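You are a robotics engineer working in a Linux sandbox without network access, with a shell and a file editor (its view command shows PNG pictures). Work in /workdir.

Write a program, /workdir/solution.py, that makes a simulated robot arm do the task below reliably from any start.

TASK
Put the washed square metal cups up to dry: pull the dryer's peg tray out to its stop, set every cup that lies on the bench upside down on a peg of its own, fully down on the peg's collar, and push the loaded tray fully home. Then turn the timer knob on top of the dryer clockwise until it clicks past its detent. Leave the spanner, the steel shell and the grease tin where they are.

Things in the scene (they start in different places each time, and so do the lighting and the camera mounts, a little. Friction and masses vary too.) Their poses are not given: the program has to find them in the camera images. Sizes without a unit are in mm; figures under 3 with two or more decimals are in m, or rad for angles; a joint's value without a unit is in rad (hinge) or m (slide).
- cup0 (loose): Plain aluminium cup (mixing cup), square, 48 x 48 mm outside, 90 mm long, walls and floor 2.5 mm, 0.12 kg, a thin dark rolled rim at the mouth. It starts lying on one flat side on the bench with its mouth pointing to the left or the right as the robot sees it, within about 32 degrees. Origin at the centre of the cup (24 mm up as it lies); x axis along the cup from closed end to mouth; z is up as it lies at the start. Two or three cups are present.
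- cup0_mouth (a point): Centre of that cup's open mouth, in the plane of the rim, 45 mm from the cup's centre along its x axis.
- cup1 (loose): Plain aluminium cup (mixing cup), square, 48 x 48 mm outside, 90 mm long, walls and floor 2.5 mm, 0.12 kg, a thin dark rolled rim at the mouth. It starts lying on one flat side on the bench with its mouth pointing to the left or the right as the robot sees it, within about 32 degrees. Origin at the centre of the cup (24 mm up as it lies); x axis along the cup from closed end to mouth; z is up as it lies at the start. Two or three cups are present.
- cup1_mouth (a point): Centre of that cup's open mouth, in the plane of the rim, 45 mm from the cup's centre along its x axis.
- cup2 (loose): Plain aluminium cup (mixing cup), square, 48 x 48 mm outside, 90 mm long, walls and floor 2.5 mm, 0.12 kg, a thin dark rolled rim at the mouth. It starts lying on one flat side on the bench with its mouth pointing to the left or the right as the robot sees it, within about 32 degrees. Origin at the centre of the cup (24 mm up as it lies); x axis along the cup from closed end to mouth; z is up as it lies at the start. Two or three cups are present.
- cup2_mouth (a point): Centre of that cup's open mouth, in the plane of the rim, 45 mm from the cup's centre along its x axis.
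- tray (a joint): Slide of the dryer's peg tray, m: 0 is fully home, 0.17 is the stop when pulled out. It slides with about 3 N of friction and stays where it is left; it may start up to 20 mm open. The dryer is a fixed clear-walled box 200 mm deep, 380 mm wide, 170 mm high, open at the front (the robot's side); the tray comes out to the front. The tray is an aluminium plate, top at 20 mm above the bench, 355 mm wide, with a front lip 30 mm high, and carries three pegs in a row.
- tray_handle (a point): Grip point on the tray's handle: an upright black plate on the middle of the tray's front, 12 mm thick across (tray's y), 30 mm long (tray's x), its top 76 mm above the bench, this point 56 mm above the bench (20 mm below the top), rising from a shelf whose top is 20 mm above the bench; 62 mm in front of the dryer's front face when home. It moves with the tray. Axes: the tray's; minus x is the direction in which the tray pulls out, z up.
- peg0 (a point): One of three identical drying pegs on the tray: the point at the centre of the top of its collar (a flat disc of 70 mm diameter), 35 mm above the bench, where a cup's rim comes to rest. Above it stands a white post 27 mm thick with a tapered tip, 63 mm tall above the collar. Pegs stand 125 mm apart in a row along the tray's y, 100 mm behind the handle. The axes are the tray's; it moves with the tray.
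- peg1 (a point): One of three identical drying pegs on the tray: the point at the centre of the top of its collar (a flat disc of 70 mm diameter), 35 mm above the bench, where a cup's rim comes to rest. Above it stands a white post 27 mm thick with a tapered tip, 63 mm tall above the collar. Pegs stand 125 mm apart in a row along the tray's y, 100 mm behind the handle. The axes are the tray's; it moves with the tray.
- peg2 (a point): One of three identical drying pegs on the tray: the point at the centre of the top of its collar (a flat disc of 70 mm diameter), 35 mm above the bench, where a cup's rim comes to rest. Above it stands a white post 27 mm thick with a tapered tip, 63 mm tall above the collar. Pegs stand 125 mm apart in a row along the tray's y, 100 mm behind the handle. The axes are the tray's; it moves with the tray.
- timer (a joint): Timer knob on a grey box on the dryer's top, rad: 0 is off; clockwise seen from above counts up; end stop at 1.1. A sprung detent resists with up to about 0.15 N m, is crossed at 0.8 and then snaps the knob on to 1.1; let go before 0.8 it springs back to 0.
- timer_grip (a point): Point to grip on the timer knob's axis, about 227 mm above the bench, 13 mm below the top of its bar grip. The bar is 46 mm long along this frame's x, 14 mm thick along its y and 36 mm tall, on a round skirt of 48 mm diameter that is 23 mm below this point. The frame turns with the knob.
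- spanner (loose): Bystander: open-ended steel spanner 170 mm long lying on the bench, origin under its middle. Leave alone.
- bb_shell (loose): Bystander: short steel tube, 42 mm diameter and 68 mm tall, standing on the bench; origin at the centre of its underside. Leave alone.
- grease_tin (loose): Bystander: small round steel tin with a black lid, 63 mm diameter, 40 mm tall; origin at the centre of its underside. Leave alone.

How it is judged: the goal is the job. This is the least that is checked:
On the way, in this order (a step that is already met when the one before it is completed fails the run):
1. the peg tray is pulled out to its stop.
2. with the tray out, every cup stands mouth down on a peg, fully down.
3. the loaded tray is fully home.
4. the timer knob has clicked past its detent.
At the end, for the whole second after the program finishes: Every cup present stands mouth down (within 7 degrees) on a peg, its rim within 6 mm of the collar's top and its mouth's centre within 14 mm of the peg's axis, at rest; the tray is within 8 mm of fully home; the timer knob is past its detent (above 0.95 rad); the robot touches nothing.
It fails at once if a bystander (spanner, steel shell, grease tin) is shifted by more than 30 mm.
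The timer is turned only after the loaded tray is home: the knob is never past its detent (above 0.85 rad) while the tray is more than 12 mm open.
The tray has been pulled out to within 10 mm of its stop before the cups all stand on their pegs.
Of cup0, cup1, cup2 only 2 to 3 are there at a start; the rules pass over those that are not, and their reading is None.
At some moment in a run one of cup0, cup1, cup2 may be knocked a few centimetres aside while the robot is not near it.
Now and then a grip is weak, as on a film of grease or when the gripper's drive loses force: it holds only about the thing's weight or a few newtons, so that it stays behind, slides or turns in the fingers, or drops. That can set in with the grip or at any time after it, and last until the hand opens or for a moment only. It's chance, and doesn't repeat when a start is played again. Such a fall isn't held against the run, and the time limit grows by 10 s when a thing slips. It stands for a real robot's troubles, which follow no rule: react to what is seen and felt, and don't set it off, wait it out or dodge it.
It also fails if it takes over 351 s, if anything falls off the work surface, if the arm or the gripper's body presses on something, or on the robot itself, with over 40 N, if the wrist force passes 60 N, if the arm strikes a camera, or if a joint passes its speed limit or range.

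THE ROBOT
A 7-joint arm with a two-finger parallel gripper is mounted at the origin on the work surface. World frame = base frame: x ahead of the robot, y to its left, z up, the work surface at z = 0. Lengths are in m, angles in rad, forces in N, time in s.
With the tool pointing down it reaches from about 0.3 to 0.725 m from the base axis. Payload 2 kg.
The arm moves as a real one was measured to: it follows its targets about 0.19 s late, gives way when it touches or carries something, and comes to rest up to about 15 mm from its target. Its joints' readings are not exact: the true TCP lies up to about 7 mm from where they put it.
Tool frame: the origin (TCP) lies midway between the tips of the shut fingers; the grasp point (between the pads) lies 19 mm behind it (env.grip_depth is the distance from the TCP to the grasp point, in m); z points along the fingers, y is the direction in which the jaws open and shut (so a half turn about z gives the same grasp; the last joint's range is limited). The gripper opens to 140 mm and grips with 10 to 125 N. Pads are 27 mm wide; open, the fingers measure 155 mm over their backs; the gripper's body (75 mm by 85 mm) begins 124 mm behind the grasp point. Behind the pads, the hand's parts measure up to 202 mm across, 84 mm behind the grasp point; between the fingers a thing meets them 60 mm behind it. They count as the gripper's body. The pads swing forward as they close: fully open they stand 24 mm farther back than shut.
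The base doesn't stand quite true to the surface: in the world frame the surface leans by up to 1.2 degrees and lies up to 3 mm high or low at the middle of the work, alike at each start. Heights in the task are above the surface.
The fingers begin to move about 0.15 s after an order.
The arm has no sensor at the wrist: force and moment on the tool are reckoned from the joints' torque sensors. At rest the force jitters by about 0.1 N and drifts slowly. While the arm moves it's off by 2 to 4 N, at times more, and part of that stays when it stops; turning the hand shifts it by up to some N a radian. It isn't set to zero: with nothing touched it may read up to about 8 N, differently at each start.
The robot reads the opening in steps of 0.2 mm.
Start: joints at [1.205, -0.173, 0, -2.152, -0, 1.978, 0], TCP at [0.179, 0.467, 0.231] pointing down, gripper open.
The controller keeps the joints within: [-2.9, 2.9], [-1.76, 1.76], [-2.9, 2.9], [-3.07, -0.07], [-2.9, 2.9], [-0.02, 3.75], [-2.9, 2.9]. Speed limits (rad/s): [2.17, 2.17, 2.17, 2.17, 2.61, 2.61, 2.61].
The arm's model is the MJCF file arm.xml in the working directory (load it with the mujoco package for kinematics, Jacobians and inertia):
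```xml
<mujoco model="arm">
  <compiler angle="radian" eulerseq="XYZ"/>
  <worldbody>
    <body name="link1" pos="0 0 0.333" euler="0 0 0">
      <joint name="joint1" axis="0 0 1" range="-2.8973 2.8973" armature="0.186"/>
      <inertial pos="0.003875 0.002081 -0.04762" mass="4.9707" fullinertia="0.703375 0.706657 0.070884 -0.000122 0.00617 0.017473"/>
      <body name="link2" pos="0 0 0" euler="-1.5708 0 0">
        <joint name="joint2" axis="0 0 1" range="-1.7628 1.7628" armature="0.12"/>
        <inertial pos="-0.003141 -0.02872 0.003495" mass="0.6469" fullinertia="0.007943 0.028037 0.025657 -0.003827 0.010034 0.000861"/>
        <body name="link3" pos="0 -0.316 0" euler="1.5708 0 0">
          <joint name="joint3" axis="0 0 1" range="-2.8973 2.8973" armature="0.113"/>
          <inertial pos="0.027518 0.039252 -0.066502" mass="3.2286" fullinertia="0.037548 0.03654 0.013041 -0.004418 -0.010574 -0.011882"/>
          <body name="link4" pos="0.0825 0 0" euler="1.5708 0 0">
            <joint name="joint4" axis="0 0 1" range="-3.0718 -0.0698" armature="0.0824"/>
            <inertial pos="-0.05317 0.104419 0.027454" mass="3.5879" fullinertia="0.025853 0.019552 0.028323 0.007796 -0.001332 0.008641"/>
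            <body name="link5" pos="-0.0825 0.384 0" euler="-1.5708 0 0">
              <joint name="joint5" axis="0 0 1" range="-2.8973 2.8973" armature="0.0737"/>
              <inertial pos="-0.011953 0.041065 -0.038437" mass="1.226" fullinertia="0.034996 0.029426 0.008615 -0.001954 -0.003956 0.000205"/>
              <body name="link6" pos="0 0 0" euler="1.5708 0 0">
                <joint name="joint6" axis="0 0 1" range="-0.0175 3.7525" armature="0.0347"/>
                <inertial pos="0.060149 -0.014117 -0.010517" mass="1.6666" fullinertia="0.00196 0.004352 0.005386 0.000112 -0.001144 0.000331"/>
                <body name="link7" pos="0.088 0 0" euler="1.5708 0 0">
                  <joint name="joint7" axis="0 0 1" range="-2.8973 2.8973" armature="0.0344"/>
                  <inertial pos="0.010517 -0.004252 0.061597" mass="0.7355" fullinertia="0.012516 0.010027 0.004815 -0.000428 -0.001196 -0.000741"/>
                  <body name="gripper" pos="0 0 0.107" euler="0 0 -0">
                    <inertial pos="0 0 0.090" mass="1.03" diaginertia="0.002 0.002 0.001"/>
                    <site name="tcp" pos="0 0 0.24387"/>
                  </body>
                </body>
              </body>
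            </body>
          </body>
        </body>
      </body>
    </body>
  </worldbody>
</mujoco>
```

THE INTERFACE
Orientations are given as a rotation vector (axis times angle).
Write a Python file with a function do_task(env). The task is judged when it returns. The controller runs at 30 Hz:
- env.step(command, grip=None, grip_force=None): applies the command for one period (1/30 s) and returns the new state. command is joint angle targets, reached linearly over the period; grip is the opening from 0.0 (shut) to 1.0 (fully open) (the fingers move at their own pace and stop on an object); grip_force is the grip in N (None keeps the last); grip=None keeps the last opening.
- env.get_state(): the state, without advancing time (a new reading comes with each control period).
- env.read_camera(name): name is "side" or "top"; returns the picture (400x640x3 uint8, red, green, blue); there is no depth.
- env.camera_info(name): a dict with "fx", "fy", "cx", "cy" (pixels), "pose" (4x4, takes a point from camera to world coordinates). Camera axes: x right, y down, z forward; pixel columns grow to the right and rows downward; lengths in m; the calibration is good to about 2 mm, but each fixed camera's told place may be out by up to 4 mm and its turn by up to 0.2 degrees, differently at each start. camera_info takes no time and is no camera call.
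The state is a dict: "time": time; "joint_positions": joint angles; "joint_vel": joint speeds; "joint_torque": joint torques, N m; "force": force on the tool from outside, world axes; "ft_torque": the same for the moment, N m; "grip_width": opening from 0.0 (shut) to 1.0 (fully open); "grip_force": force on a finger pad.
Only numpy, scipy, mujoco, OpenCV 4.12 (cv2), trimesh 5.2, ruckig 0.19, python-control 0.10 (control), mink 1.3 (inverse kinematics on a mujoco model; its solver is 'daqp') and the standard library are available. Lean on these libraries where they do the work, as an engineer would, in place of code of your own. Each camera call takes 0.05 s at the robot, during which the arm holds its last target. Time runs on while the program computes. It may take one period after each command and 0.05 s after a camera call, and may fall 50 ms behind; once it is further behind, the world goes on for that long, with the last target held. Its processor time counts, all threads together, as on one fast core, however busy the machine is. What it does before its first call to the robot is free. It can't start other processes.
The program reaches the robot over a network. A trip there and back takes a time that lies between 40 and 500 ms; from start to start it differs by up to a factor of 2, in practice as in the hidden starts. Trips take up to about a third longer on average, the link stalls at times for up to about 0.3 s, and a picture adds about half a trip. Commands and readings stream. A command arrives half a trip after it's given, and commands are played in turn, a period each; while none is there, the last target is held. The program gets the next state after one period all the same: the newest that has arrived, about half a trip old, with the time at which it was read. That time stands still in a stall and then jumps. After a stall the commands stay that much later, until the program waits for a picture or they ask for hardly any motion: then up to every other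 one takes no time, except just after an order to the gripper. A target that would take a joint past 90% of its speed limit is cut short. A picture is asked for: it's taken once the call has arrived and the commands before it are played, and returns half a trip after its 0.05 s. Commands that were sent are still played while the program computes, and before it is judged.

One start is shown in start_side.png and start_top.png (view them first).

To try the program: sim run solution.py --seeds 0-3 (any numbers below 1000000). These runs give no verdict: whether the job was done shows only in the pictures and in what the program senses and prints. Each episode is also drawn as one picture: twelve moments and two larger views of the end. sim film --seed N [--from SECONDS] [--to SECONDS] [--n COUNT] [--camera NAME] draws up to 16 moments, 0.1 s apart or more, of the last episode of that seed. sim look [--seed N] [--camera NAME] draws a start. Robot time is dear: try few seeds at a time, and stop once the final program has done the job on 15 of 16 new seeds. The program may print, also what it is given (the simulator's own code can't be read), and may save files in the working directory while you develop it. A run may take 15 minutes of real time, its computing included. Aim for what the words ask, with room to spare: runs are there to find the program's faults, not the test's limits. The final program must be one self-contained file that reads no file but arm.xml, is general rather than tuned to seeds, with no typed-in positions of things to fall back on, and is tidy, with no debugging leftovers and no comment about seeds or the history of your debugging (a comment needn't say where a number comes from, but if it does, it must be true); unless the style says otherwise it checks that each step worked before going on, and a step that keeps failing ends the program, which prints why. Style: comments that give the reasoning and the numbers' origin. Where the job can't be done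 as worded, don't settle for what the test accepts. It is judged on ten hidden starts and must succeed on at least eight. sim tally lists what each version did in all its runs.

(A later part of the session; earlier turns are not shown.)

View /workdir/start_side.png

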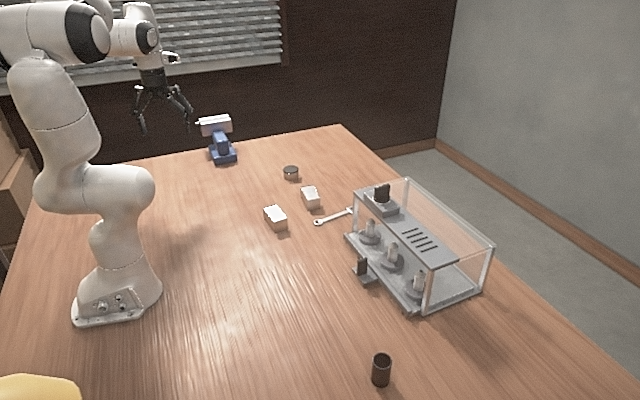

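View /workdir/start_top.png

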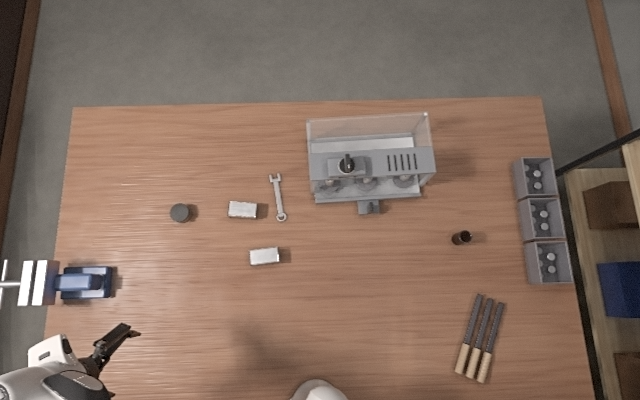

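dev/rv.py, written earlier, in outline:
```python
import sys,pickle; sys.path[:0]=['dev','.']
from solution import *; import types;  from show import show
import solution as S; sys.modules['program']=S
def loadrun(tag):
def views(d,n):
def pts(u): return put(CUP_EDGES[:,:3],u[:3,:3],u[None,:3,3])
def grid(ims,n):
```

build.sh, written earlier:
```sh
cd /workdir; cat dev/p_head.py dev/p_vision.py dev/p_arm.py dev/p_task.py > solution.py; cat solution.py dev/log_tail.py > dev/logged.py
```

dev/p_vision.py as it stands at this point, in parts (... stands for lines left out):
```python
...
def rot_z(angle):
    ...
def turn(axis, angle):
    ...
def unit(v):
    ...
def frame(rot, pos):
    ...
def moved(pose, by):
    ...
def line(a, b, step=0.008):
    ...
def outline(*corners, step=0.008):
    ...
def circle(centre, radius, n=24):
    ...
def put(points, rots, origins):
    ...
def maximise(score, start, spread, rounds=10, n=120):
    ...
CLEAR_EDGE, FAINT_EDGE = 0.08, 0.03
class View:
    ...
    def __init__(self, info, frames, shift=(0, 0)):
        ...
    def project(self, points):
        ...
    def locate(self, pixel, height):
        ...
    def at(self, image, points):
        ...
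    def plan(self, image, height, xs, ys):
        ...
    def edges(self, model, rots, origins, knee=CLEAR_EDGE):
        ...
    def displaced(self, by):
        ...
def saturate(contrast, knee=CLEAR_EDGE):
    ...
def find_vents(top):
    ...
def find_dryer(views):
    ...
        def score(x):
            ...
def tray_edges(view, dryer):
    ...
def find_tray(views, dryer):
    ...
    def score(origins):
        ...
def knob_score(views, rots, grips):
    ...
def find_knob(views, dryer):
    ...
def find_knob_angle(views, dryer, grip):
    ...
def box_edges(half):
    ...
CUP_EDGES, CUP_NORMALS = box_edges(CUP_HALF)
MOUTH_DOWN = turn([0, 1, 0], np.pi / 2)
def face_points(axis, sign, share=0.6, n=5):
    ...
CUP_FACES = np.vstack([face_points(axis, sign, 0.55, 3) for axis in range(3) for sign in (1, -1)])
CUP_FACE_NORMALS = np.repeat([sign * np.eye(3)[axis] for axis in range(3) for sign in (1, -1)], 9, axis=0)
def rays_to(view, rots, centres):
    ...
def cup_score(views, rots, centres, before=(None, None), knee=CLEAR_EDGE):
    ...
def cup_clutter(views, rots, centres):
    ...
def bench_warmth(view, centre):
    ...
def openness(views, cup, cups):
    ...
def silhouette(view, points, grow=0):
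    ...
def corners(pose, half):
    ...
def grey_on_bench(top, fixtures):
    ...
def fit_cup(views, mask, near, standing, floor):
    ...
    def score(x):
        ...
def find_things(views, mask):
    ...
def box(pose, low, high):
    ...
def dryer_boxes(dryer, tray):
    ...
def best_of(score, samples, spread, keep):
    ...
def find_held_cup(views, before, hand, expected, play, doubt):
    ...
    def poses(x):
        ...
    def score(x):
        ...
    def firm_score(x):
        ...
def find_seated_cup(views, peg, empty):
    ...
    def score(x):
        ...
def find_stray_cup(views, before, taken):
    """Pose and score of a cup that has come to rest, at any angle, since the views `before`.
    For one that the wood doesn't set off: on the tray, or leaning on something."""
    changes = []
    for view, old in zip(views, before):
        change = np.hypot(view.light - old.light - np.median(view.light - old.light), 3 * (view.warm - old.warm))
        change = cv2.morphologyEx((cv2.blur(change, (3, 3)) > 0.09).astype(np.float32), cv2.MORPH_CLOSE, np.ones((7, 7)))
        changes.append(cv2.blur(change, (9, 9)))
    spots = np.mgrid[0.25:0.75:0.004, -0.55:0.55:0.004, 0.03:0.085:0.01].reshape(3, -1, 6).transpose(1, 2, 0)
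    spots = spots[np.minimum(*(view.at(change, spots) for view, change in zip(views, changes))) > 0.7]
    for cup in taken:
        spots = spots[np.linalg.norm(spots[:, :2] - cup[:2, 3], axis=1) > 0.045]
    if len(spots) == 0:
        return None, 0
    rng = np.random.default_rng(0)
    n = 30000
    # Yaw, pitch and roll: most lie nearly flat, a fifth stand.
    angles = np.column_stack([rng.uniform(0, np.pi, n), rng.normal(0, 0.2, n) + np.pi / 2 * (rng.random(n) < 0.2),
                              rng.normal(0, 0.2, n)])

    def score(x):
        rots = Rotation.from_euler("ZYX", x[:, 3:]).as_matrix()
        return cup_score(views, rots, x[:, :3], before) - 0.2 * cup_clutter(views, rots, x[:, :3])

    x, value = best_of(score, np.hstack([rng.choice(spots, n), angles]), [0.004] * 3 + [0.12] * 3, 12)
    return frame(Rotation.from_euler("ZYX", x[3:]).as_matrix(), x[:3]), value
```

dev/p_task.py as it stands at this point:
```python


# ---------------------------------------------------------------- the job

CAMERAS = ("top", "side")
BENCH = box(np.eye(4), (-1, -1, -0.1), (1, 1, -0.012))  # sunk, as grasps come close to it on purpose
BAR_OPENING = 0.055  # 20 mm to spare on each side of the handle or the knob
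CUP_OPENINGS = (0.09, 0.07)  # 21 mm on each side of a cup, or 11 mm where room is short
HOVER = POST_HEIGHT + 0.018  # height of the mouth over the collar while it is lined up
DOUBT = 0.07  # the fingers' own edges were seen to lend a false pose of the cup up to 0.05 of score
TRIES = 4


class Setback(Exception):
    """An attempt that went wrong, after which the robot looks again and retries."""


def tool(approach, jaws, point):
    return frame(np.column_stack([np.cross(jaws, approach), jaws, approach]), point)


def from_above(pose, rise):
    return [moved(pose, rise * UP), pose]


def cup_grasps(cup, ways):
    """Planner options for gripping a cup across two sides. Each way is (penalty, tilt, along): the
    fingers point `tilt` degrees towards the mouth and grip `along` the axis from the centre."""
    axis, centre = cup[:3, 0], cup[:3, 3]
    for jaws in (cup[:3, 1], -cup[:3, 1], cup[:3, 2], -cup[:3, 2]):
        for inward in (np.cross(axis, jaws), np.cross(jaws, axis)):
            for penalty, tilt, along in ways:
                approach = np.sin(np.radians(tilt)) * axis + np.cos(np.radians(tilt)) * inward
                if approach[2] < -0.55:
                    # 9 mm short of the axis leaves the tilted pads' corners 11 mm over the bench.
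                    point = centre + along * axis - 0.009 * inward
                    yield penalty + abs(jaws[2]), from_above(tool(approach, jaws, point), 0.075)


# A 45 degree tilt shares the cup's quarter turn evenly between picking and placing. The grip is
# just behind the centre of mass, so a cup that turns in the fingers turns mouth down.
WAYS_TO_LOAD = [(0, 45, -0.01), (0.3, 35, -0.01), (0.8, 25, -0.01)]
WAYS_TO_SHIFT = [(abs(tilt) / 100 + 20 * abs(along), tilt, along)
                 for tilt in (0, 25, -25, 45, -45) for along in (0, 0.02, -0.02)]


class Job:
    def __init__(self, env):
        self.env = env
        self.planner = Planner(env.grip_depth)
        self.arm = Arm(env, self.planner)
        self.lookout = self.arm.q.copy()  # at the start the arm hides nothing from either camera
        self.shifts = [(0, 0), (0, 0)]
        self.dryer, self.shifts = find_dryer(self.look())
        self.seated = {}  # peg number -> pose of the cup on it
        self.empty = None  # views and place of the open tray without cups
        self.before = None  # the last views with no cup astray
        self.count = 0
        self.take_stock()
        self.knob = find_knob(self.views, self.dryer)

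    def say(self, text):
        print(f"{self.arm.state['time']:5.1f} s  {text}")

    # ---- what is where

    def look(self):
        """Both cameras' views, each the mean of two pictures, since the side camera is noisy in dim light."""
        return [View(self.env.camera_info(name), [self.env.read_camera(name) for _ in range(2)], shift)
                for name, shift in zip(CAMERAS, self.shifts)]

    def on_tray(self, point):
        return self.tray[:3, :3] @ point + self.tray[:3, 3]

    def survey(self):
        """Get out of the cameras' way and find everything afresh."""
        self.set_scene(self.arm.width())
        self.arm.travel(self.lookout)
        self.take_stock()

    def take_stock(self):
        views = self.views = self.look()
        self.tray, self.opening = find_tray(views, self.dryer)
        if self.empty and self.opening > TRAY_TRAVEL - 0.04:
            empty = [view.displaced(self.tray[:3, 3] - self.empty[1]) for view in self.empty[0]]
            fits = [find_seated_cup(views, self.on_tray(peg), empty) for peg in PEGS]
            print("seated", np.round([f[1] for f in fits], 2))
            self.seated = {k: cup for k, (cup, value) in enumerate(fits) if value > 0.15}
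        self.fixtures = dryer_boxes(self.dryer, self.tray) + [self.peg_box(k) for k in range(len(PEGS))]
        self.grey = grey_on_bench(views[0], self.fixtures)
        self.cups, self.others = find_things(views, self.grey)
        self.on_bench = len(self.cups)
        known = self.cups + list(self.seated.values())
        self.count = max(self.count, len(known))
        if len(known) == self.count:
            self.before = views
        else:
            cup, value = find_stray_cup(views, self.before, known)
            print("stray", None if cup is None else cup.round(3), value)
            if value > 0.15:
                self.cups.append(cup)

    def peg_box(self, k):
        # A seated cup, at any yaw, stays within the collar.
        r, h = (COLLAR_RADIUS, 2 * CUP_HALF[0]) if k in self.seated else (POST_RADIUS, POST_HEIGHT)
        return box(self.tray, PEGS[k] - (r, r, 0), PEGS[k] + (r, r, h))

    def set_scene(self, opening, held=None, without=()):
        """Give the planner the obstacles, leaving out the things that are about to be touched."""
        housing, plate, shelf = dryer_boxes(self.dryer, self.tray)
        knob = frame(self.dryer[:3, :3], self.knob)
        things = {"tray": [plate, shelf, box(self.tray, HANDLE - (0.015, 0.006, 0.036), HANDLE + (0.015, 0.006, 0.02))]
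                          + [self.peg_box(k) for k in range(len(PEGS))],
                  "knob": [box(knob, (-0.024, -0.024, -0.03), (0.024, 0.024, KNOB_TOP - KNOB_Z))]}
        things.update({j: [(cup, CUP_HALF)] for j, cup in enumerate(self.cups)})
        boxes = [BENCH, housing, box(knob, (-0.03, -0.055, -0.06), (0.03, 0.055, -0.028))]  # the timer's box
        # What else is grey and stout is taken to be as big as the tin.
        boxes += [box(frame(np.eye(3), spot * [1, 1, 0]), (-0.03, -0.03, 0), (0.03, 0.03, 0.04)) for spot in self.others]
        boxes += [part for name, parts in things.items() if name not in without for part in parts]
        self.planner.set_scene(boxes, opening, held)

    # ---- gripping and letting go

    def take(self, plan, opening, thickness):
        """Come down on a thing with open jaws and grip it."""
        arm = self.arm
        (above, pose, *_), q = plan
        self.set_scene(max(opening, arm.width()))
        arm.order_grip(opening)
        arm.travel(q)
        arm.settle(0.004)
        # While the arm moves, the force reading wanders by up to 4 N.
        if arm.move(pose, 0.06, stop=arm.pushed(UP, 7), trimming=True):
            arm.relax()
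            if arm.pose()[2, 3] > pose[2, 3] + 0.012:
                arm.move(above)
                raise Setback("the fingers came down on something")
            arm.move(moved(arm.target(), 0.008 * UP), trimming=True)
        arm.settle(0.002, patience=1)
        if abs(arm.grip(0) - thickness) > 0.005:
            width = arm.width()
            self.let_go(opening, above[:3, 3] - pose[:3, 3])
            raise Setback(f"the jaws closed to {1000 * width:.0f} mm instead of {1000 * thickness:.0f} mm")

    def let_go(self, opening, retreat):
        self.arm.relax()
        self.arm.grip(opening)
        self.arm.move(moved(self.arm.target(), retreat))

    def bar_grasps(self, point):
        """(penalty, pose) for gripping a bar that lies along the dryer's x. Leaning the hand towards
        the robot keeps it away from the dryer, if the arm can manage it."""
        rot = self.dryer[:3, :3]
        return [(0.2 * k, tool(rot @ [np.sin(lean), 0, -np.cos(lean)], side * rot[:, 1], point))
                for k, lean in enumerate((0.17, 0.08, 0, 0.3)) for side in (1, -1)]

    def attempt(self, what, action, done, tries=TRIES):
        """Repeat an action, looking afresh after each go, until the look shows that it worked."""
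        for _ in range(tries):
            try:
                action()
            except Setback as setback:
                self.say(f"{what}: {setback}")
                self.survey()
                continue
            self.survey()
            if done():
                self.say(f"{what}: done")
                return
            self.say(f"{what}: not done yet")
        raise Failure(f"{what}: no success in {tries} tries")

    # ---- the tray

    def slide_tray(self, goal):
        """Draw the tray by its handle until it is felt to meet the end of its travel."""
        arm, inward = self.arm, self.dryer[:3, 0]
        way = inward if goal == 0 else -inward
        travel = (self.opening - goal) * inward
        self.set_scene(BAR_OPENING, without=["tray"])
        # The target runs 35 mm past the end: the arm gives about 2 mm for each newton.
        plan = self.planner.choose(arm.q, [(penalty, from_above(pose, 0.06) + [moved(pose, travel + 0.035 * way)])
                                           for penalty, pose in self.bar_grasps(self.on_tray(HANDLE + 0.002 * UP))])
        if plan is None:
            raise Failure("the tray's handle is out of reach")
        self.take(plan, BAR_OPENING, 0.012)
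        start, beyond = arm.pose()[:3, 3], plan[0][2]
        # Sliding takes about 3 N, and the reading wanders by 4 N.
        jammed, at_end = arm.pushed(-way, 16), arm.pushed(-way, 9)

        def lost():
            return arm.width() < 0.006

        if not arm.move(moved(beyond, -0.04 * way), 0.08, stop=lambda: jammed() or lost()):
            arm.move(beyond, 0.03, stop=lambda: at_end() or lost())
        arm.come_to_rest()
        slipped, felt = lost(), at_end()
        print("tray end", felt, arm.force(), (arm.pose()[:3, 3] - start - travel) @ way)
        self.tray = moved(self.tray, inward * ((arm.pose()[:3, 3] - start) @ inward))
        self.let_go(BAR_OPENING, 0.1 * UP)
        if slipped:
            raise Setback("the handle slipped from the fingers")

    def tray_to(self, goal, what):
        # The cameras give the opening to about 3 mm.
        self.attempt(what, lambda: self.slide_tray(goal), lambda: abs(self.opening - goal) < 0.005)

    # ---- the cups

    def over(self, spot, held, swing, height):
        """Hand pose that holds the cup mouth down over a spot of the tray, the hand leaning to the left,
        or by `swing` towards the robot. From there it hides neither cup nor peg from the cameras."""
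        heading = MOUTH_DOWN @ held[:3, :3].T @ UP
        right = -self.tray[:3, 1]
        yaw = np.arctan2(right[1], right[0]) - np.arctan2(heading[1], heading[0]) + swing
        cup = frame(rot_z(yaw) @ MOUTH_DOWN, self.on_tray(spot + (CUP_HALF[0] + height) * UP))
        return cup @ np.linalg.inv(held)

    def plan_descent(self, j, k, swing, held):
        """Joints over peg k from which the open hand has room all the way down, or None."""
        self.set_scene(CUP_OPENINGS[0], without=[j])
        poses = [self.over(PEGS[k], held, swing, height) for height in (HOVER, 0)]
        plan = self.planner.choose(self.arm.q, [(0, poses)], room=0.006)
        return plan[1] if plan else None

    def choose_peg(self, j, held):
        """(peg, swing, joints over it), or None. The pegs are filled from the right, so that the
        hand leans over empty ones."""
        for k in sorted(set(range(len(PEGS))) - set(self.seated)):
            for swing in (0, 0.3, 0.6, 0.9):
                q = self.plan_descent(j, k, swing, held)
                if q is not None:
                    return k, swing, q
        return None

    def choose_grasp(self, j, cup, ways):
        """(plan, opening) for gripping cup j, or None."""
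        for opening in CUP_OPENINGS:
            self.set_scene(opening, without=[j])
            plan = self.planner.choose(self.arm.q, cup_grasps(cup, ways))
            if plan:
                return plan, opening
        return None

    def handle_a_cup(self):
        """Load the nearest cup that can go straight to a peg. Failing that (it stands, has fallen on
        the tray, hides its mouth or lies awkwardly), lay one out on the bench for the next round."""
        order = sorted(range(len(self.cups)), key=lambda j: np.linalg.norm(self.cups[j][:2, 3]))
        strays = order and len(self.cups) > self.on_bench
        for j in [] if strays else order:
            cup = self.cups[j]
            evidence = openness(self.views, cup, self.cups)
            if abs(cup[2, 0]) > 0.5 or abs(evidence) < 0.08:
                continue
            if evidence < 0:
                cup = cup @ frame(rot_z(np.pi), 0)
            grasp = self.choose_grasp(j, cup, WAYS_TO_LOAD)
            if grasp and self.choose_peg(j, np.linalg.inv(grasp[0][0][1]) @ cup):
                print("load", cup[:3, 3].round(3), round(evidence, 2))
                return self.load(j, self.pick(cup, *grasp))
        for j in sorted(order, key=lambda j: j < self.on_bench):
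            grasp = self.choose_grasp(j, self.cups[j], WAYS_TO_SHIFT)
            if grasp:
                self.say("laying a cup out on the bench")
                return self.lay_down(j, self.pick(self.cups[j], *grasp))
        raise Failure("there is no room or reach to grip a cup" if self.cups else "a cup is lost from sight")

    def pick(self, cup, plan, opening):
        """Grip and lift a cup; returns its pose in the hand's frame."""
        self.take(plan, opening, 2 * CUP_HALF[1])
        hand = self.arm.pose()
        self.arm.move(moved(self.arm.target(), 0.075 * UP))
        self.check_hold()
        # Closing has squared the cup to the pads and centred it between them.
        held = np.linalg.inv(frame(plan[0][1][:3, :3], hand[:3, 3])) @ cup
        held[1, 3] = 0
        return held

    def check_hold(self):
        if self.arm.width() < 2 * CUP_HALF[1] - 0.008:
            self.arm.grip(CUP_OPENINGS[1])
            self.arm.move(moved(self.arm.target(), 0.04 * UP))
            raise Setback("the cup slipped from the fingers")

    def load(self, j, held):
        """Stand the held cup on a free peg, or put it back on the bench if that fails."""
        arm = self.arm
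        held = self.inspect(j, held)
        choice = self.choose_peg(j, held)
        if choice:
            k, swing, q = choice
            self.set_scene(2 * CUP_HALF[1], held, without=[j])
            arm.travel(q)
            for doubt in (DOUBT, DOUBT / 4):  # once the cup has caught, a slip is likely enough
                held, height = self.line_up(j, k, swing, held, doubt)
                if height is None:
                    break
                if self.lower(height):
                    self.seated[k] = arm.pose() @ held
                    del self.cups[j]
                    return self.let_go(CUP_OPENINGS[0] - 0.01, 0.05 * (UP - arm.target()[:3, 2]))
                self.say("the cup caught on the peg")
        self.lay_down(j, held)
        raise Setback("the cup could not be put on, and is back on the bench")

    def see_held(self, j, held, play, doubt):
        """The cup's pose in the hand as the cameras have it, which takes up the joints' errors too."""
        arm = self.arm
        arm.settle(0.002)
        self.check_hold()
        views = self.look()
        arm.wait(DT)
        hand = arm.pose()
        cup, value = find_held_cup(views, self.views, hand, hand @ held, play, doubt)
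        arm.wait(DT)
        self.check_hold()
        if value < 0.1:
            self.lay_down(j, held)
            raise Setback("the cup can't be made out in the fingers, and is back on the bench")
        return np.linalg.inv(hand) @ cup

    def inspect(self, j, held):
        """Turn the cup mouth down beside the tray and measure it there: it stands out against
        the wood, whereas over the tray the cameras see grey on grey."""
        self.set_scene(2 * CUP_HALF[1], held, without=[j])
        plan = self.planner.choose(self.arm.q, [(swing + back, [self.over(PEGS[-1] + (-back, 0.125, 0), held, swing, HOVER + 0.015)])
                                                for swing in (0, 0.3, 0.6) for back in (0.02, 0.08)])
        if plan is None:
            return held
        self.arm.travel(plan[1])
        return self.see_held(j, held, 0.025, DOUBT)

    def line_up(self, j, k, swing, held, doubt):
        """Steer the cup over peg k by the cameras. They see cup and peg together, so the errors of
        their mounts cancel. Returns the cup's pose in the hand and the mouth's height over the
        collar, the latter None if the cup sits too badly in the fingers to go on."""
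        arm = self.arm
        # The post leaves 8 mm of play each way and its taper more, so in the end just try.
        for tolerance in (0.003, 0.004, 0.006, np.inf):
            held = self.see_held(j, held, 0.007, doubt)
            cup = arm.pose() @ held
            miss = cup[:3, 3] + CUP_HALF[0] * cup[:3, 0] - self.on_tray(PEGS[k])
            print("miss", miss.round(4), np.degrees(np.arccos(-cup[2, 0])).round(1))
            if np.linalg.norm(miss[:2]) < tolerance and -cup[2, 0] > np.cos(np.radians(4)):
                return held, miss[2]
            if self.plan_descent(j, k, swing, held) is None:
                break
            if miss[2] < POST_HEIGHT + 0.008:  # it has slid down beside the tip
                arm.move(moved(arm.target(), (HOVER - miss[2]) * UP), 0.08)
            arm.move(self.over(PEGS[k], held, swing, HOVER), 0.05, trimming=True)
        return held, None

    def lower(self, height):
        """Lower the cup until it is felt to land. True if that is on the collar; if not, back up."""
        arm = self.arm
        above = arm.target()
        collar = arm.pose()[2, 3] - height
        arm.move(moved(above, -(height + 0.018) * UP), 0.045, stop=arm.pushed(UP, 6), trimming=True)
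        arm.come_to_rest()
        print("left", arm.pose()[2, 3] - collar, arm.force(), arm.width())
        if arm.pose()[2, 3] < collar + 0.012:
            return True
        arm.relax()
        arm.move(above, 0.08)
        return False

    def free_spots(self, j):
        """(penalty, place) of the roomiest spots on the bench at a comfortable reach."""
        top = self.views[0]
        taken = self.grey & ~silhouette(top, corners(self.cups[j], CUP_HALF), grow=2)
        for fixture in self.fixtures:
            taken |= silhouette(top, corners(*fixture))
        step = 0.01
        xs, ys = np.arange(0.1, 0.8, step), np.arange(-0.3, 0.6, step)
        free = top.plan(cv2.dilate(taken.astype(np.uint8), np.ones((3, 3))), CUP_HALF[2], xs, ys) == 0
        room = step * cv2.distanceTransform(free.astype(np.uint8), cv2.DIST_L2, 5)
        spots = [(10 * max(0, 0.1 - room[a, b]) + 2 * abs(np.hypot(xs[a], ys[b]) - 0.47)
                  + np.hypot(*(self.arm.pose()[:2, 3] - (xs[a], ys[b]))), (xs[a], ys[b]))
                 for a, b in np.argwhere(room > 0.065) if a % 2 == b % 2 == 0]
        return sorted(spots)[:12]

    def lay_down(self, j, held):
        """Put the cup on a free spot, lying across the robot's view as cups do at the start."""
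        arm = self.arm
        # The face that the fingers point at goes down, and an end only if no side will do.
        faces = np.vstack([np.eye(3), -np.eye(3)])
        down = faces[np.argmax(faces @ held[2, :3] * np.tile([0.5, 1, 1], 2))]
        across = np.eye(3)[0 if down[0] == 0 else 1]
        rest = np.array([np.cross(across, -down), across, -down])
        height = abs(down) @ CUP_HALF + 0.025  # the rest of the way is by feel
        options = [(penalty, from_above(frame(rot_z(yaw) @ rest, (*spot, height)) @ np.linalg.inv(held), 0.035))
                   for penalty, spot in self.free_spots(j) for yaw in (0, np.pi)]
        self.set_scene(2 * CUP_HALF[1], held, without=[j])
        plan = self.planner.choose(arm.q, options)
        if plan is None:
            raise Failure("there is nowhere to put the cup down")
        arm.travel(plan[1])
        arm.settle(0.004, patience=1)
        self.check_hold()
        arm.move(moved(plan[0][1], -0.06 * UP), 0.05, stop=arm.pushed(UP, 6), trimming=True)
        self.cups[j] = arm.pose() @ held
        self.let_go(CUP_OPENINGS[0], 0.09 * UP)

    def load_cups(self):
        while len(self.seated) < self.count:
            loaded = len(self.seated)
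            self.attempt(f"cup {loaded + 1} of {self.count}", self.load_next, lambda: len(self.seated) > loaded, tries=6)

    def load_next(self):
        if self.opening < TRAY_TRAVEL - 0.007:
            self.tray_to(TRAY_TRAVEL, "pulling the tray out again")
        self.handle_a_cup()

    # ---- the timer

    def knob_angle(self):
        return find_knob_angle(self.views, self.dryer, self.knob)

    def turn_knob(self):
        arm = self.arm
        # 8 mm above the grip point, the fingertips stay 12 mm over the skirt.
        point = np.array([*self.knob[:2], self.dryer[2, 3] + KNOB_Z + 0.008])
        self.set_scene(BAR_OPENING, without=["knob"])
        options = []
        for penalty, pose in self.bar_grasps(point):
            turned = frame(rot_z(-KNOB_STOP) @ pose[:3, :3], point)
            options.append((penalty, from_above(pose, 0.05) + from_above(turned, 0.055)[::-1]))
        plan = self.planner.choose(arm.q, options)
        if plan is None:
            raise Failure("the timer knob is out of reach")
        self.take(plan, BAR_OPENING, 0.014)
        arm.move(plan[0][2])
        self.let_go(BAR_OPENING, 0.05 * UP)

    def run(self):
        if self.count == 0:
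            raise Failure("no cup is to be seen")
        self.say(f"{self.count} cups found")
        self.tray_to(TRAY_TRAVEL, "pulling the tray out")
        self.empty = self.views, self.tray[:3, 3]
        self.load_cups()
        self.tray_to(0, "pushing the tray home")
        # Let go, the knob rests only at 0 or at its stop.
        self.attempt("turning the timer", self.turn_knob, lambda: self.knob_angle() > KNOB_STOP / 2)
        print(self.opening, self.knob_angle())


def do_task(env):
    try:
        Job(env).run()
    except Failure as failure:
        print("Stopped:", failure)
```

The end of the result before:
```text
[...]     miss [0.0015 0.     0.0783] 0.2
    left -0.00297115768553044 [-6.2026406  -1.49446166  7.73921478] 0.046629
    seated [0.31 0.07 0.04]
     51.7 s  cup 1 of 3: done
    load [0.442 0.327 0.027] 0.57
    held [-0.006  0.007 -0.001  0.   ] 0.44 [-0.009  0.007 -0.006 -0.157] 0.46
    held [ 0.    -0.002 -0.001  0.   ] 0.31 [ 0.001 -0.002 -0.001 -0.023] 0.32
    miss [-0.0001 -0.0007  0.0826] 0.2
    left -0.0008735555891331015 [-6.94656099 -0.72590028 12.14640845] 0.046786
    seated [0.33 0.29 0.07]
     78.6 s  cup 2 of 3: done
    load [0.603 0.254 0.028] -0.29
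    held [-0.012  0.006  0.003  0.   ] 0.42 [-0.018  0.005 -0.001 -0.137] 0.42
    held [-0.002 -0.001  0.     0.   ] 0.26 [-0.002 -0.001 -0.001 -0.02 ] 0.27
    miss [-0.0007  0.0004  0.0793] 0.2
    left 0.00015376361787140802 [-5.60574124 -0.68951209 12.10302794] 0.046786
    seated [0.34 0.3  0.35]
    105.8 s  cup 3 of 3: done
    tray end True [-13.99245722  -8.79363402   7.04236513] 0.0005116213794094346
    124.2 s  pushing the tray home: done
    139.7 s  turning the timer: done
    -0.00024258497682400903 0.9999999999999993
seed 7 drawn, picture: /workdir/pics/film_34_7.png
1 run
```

```bash
cd /workdir; cat > dev/inject.py <<'E'

# development only: fumble cups on purpose
_todo=list(PLAN); _fum=dict(at=None,left=0)
_step=_Env.step
def _st(s,q,**k):
    if _fum['at'] is not None:
        _fum['at']-=1
        if _fum['at']<0:
            _fum['at']=None; _fum['left']=_fum['n']; k=dict(grip=_fum['w']/.14); print('FUMBLE',_fum,_J[0].arm.pose()[:3,3].round(2),_J[0].arm.state['time'])
    elif _fum['left']:
        _fum['left']-=1
        if not _fum['left']: k=dict(grip=0)
    return _step(s,q,**k)
_Env.step=_st
def _arm(name,phase):
    f=getattr(Job,name)
    def g(self,*a,**k):
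        if _todo and _todo[0][0]==phase and len(self.seated)>=_todo[0][4] and _fum['at'] is None and self.arm.width()>.04 and self.arm.width()<.05:
            _,at,n,w,_=_todo.pop(0); _fum.update(at=at,n=n,w=w)
        return f(self,*a,**k)
    setattr(Job,name,g)
_arm('inspect','inspect'); _arm('choose_peg','carry'); _arm('line_up','hover')
E
cat > dev/mk.sh <<'E'
cd /workdir; (cat dev/logged.py; echo "PLAN=$2"; cat dev/inject.py) > dev/inj_$1.py
E
sh dev/mk.sh a "[('carry',30,12,.07,0),('inspect',40,12,.07,1)]"; sh dev/mk.sh b "[('hover',10,12,.07,0),('carry',22,12,.07,1),('inspect',85,12,.07,1)]"; sh dev/mk.sh c "[('inspect',15,2,.049,0),('carry',25,1,.049,1),('hover',5,2,.049,2)]"
(sim run dev/inj_a.py --seeds 10;  sim run dev/inj_b.py --seeds 11; sim run dev/inj_c.py --seeds 9) | cut -c1-150 | grep -vE "tray end|peaks.*xx"
```

```text
seed 10: ran (46.23 s, 1.13 s of it while the program computed)
  peaks (forces smoothed over 0.04 s; joint_speed as a share of its limit): {'wrist_N': 14.78, 'joint_speed': 0.55}
  printed:
    tag 13063
      0.0 s  2 cups found
     20.6 s  pulling the tray out: done
    load [0.426 0.165 0.029] -0.67
    held [-0.005  0.005 -0.001  0.   ] 0.4 [-0.009  0.003 -0.003 -0.079] 0.41
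    FUMBLE {'at': None, 'left': 12, 'n': 12, 'w': 0.07} [ 0.55 -0.07  0.18] 36.7083
     40.5 s  cup 1 of 2: the cup slipped from the fingers
    seated [0.14 0.05 0.04]
    Traceback (most recent call last):
      File "/workdir/dev/inj_a.py", line 999, in attempt
        action()
        ~~~~~~^^
      File "/workdir/dev/inj_a.py", line 1250, in load_next
        self.handle_a_cup()
        ~~~~~~~~~~~~~~~~~^^
      File "/workdir/dev/inj_a.py", line 1098, in handle_a_cup
        return self.load(j, self.pick(cup, *grasp))
               ~~~~~~~~~^^^^^^^^^^^^^^^^^^^^^^^^^^^
      File "/workdir/dev/inj_a.py", line 1133, in load
        held, height = self.line_up(j, k, swing, held, doubt)
                       ~~~~~~~~~~~~^^^^^^^^^^^^^^^^^^^^^^^^^^
      File "/workdir/dev/inj_a.py", line 1342, in g
        return f(self,*a,**k)
      File "/workdir/dev/inj_a.py", line 1178, in line_up
        held = self.see_held(j, held, 0.007, doubt)
      File "/workdir/dev/inj_a.py", line 1148, in see_held
        self.check_hold()
        ~~~~~~~~~~~~~~~^^
      File "/workdir/dev/inj_a.py", line 1121, in check_hold
        raise Setback("the cup slipped from the fingers")
    program.Setback: the cup slipped from the fingers
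    
    During handling of the above exception, another exception occurred:
    
    Traceback (most recent call last):
      File "/workdir/dev/inj_a.py", line 1318, in do_task
        try: _do(e)
             ~~~^^^
      File "/workdir/dev/inj_a.py", line 1288, in do_task
        Job(env).run()
        ~~~~~~~~~~~~^^
      File "/workdir/dev/inj_a.py", line 1279, in run
        self.load_cups()
        ~~~~~~~~~~~~~~^^
      File "/workdir/dev/inj_a.py", line 1245, in load_cups
        self.attempt(f"cup {loaded + 1} of {self.count}", self.load_next, lambda: len(self.seated) > loaded, tries=6)
        ~~~~~~~~~~~~^^^^^^^^^^^^^^^^^^^^^^^^^^^^^^^^^^^^^^^^^^^^^^^^^^^^^^^^^^^^^^^^^^^^^^^^^^^^^^^^^^^^^^^^^^^^^^^^^
      File "/workdir/dev/inj_a.py", line 1002, in attempt
        self.survey()
        ~~~~~~~~~~~^^
      File "/workdir/dev/inj_a.py", line 917, in survey
        self.take_stock()
        ~~~~~~~~~~~~~~~^^
      File "/workdir/dev/inj_a.py", line 936, in take_stock
        cup, value = find_stray_cup(views, self.before, known)
                     ~~~~~~~~~~~~~~^^^^^^^^^^^^^^^^^^^^^^^^^^^
      File "/workdir/dev/inj_a.py", line 1306, in g
        r=f(views,*a,**k); _calls.append((name,len(_E[0].pics),[x if isinstance(x,np.ndarray) and x.size<99 else None for x in a],k,r)); return r
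      File "/workdir/dev/inj_a.py", line 501, in find_stray_cup
        spots = spots[np.minimum(*(view.at(change, spots) for view, change in zip(views, changes))) > 0.7]
                      ~~~~~~~~~~^^^^^^^^^^^^^^^^^^^^^^^^^^^^^^^^^^^^^^^^^^^^^^^^^^^^^^^^^^^^^^^^^^^
      File "/workdir/dev/inj_a.py", line 501, in <genexpr>
        spots = spots[np.minimum(*(view.at(change, spots) for view, change in zip(views, changes))) > 0.7]
                                   ~~~~~~~^^^^^^^^^^^^^^^
      File "/workdir/dev/inj_a.py", line 133, in at
        return cv2.remap(image, self.project(points).astype(np.float32), None,
               ~~~~~~~~~^^^^^^^^^^^^^^^^^^^^^^^^^^^^^^^^^^^^^^^^^^^^^^^^^^^^^^
    cv2.error: OpenCV(4.12.0) /io/opencv/modules/imgproc/src/imgwarp.cpp:1713: error: (-215:Assertion failed) dst.cols < SHRT_MAX && dst.rows < SHRT_M
seed 10 drawn, picture: /workdir/pics/film_35_10.png
1 run
seed 11: ran (64.73 s, 1.78 s of it while the program computed)
  peaks (forces smoothed over 0.04 s; joint_speed as a share of its limit): {'wrist_N': 15.49, 'joint_speed': 0.56}
  printed:
    tag 27042
      0.0 s  3 cups found
     20.5 s  pulling the tray out: done
    load [0.464 0.132 0.027] 0.35
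    held [-0.003  0.007 -0.     0.   ] 0.47 [-0.008  0.006 -0.006 -0.163] 0.49
    FUMBLE {'at': None, 'left': 12, 'n': 12, 'w': 0.07} [ 0.51 -0.29  0.17] 36.1167
     38.2 s  cup 1 of 3: the cup slipped from the fingers
    seated [0.3  0.05 0.05]
    load [0.449 0.335 0.027] 0.61
    held [-0.004  0.007 -0.004  0.   ] 0.48 [-0.008  0.006 -0.008 -0.113] 0.5
    FUMBLE {'at': None, 'left': 12, 'n': 12, 'w': 0.07} [0.53 0.05 0.18] 55.6083
     59.4 s  cup 1 of 3: the cup slipped from the fingers
    seated [0.31 0.09 0.05]
    Traceback (most recent call last):
      File "/workdir/dev/inj_b.py", line 999, in attempt
        action()
        ~~~~~~^^
      File "/workdir/dev/inj_b.py", line 1250, in load_next
        self.handle_a_cup()
        ~~~~~~~~~~~~~~~~~^^
      File "/workdir/dev/inj_b.py", line 1098, in handle_a_cup
        return self.load(j, self.pick(cup, *grasp))
               ~~~~~~~~~^^^^^^^^^^^^^^^^^^^^^^^^^^^
      File "/workdir/dev/inj_b.py", line 1133, in load
        held, height = self.line_up(j, k, swing, held, doubt)
                       ~~~~~~~~~~~~^^^^^^^^^^^^^^^^^^^^^^^^^^
      File "/workdir/dev/inj_b.py", line 1342, in g
        return f(self,*a,**k)
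      File "/workdir/dev/inj_b.py", line 1178, in line_up
        held = self.see_held(j, held, 0.007, doubt)
      File "/workdir/dev/inj_b.py", line 1148, in see_held
        self.check_hold()
        ~~~~~~~~~~~~~~~^^
      File "/workdir/dev/inj_b.py", line 1121, in check_hold
        raise Setback("the cup slipped from the fingers")
    program.Setback: the cup slipped from the fingers
    
    During handling of the above exception, another exception occurred:
    
    Traceback (most recent call last):
      File "/workdir/dev/inj_b.py", line 1318, in do_task
        try: _do(e)
             ~~~^^^
      File "/workdir/dev/inj_b.py", line 1288, in do_task
        Job(env).run()
        ~~~~~~~~~~~~^^
      File "/workdir/dev/inj_b.py", line 1279, in run
        self.load_cups()
        ~~~~~~~~~~~~~~^^
      File "/workdir/dev/inj_b.py", line 1245, in load_cups
        self.attempt(f"cup {loaded + 1} of {self.count}", self.load_next, lambda: len(self.seated) > loaded, tries=6)
        ~~~~~~~~~~~~^^^^^^^^^^^^^^^^^^^^^^^^^^^^^^^^^^^^^^^^^^^^^^^^^^^^^^^^^^^^^^^^^^^^^^^^^^^^^^^^^^^^^^^^^^^^^^^^^
      File "/workdir/dev/inj_b.py", line 1002, in attempt
        self.survey()
        ~~~~~~~~~~~^^
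      File "/workdir/dev/inj_b.py", line 917, in survey
        self.take_stock()
        ~~~~~~~~~~~~~~~^^
      File "/workdir/dev/inj_b.py", line 936, in take_stock
        cup, value = find_stray_cup(views, self.before, known)
                     ~~~~~~~~~~~~~~^^^^^^^^^^^^^^^^^^^^^^^^^^^
      File "/workdir/dev/inj_b.py", line 1306, in g
        r=f(views,*a,**k); _calls.append((name,len(_E[0].pics),[x if isinstance(x,np.ndarray) and x.size<99 else None for x in a],k,r)); return r
      File "/workdir/dev/inj_b.py", line 501, in find_stray_cup
        spots = spots[np.minimum(*(view.at(change, spots) for view, change in zip(views, changes))) > 0.7]
                      ~~~~~~~~~~^^^^^^^^^^^^^^^^^^^^^^^^^^^^^^^^^^^^^^^^^^^^^^^^^^^^^^^^^^^^^^^^^^^
      File "/workdir/dev/inj_b.py", line 501, in <genexpr>
        spots = spots[np.minimum(*(view.at(change, spots) for view, change in zip(views, changes))) > 0.7]
                                   ~~~~~~~^^^^^^^^^^^^^^^
      File "/workdir/dev/inj_b.py", line 133, in at
        return cv2.remap(image, self.project(points).astype(np.float32), None,
               ~~~~~~~~~^^^^^^^^^^^^^^^^^^^^^^^^^^^^^^^^^^^^^^^^^^^^^^^^^^^^^^
    cv2.error: OpenCV(4.12.0) /io/opencv/modules/imgproc/src/imgwarp.cpp:1713: error: (-215:Assertion failed) dst.cols < SHRT_MAX && dst.rows < SHRT_M
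seed 11 drawn, picture: /workdir/pics/film_36_11.png
1 run
seed 9: ran (145.31 s, 4.6 s of it while the program computed)
  peaks (forces smoothed over 0.04 s; joint_speed as a share of its limit): {'wrist_N': 15.9, 'joint_speed': 0.57}
  printed:
    tag 37736
      0.0 s  3 cups found
     19.5 s  pulling the tray out: done
    load [0.469 0.178 0.026] 0.59
    FUMBLE {'at': None, 'left': 2, 'n': 2, 'w': 0.049} [0.46 0.17 0.1 ] 28.8333
    held [0.004 0.001 0.008 0.   ] 0.4 [ 0.001  0.001  0.006 -0.09 ] 0.41
    held [-0.001 -0.003 -0.001  0.   ] 0.42 [-0.001 -0.004 -0.    -0.006] 0.43
    miss [0.0055 0.0002 0.0796] 0.0
    held [ 0. -0. -0.  0.] 0.37 [ 0.001 -0.001 -0.001 -0.007] 0.38
    miss [ 0.0014 -0.0006  0.0795] 0.1
    left -0.0030363083065328977 [-9.0748376   2.01553851  3.8955975 ] 0.045843999999999996
    seated [0.32 0.03 0.03]
     50.5 s  cup 1 of 3: done
    load [0.441 0.339 0.029] 0.75
    held [-0.013  0.002  0.002  0.   ] 0.39 [-0.013  0.002  0.001 -0.022] 0.41
    FUMBLE {'at': None, 'left': 1, 'n': 1, 'w': 0.049} [ 0.52 -0.04  0.17] 65.5167
    held [ 0.001 -0.002  0.001  0.   ] 0.33 [-0.    -0.002  0.001 -0.058] 0.36
    miss [ 0.0046 -0.0017  0.0794] 0.2
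    held [-0.002 -0.001  0.001  0.   ] 0.32 [-0.002 -0.001 -0.001 -0.065] 0.35
    miss [ 0.0014 -0.0001  0.0778] 0.2
    left -0.0001381183812219633 [-10.2888413    0.52157329   5.05147302] 0.046786
    seated [0.33 0.24 0.04]
     80.0 s  cup 2 of 3: done
    load [0.573 0.332 0.029] -0.64
    held [-0.014  0.002 -0.003  0.   ] 0.42 [-0.018  0.001 -0.006 -0.09 ] 0.46
    FUMBLE {'at': None, 'left': 2, 'n': 2, 'w': 0.049} [ 0.54 -0.1   0.17] 95.95
    held [-0.003  0.001  0.005  0.   ] 0.21 [-0.012 -0.001  0.007  0.049] 0.27
    miss [-0.0018 -0.0034  0.0758] 0.4
    held [-0.005  0.     0.001  0.   ] 0.24 [-0.008 -0.001  0.001  0.033] 0.29
    miss [-0.0016  0.002   0.0762] 0.1
    left 0.004521412591507956 [-10.95399126   1.94246196   5.53748663] 0.046472
    seated [0.33 0.25 0.33]
    108.6 s  cup 3 of 3: done
    127.1 s  pushing the tray home: done
    142.7 s  turning the timer: done
    0.0005798989164832331 1.1999999999999993
seed 9 drawn, picture: /workdir/pics/film_37_9.png
1 run
```

```bash
cd /workdir; cat > dev/ed.py <<'E'
def edit(f,*pairs):
    s=open('/workdir/dev/'+f).read()
    for a,b in pairs:
        assert a in s,a
        s=s.replace(a,b)
    open('/workdir/dev/'+f,'w').write(s)
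E
python - <<'E'
import sys; sys.path.insert(0,'dev')
from ed import edit
edit('p_vision.py',(".reshape(3, -1, 6).transpose(1, 2, 0)\n",".T.reshape(6, -1, 3)\n    spots = spots.reshape(-1, spots.shape[1] // 275, 3)\n"))
edit('p_vision.py',("    spots = np.mgrid[0.25:0.75:0.004, -0.55:0.55:0.004, 0.03:0.085:0.01].T.reshape(6, -1, 3)\n    spots = spots.reshape(-1, spots.shape[1] // 275, 3)\n","    grid = np.mgrid[0.25:0.75:0.004, -0.55:0.55:0.004, 0.03:0.085:0.01]\n    spots = grid.reshape(3, grid.shape[1], -1).T\n"))
edit('p_task.py',('''                self.survey()
                continue
''',''),('''            self.say(f"{what}: not done yet")
''',''),("lambda: abs(self.opening - goal) < 0.005)","lambda: self.met_end and abs(self.opening - goal) < 0.006)"),
("        slipped, felt = lost(), at_end()\n","        self.met_end = at_end() and not lost()\n"),('print("tray end", felt,','print("tray end", self.met_end,'),
('''        if slipped:
            raise Setback("the handle slipped from the fingers")''','''        if not self.met_end:
            raise Setback("the handle slipped in the fingers")'''),
("        self.take(plan, BAR_OPENING, 0.012)\n","        self.met_end = False\n        self.take(plan, BAR_OPENING, 0.012)\n"),
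("        self.count = 0\n","        self.count = 0\n        self.met_end = False\n"))
E
sh dev/build.sh; cat > dev/t8.py <<'E'
import sys,time; sys.path[:0]=['dev','.']
from rv import *
ims=[]
for tag in sys.argv[1:]:
    d=loadrun(tag); T=[(n,r) for name,n,a,k,r in d['calls'] if name=='find_tray']
    V,fr=views(d,T[-1][0]); B,_=views(d,T[-2][0]); t=time.process_time()
    c,v=find_stray_cup(V,B,[]); print(c,v,time.process_time()-t)
    ims.append(np.hstack([show(u,f,P,c[:3,3],w=110,h=100,f=4) for u,f in zip(V,fr) for P in([],[pts(c)])]))
grid(ims,1)
E
python dev/t8.py 13063 27042
```

View /workdir/pics/z.png

```text
[[-0.151 -0.94  -0.306  0.525]
 [ 0.534 -0.337  0.775 -0.274]
 [-0.832 -0.046  0.553  0.068]
 [ 0.     0.     0.     1.   ]] 0.2848094656502544 2.880142086
[[ 0.038 -0.791  0.611  0.584]
 [ 0.128  0.61   0.782 -0.153]
 [-0.991  0.048  0.124  0.071]
 [ 0.     0.     0.     1.   ]] 0.1838578180158609 1.4928937060000003
```

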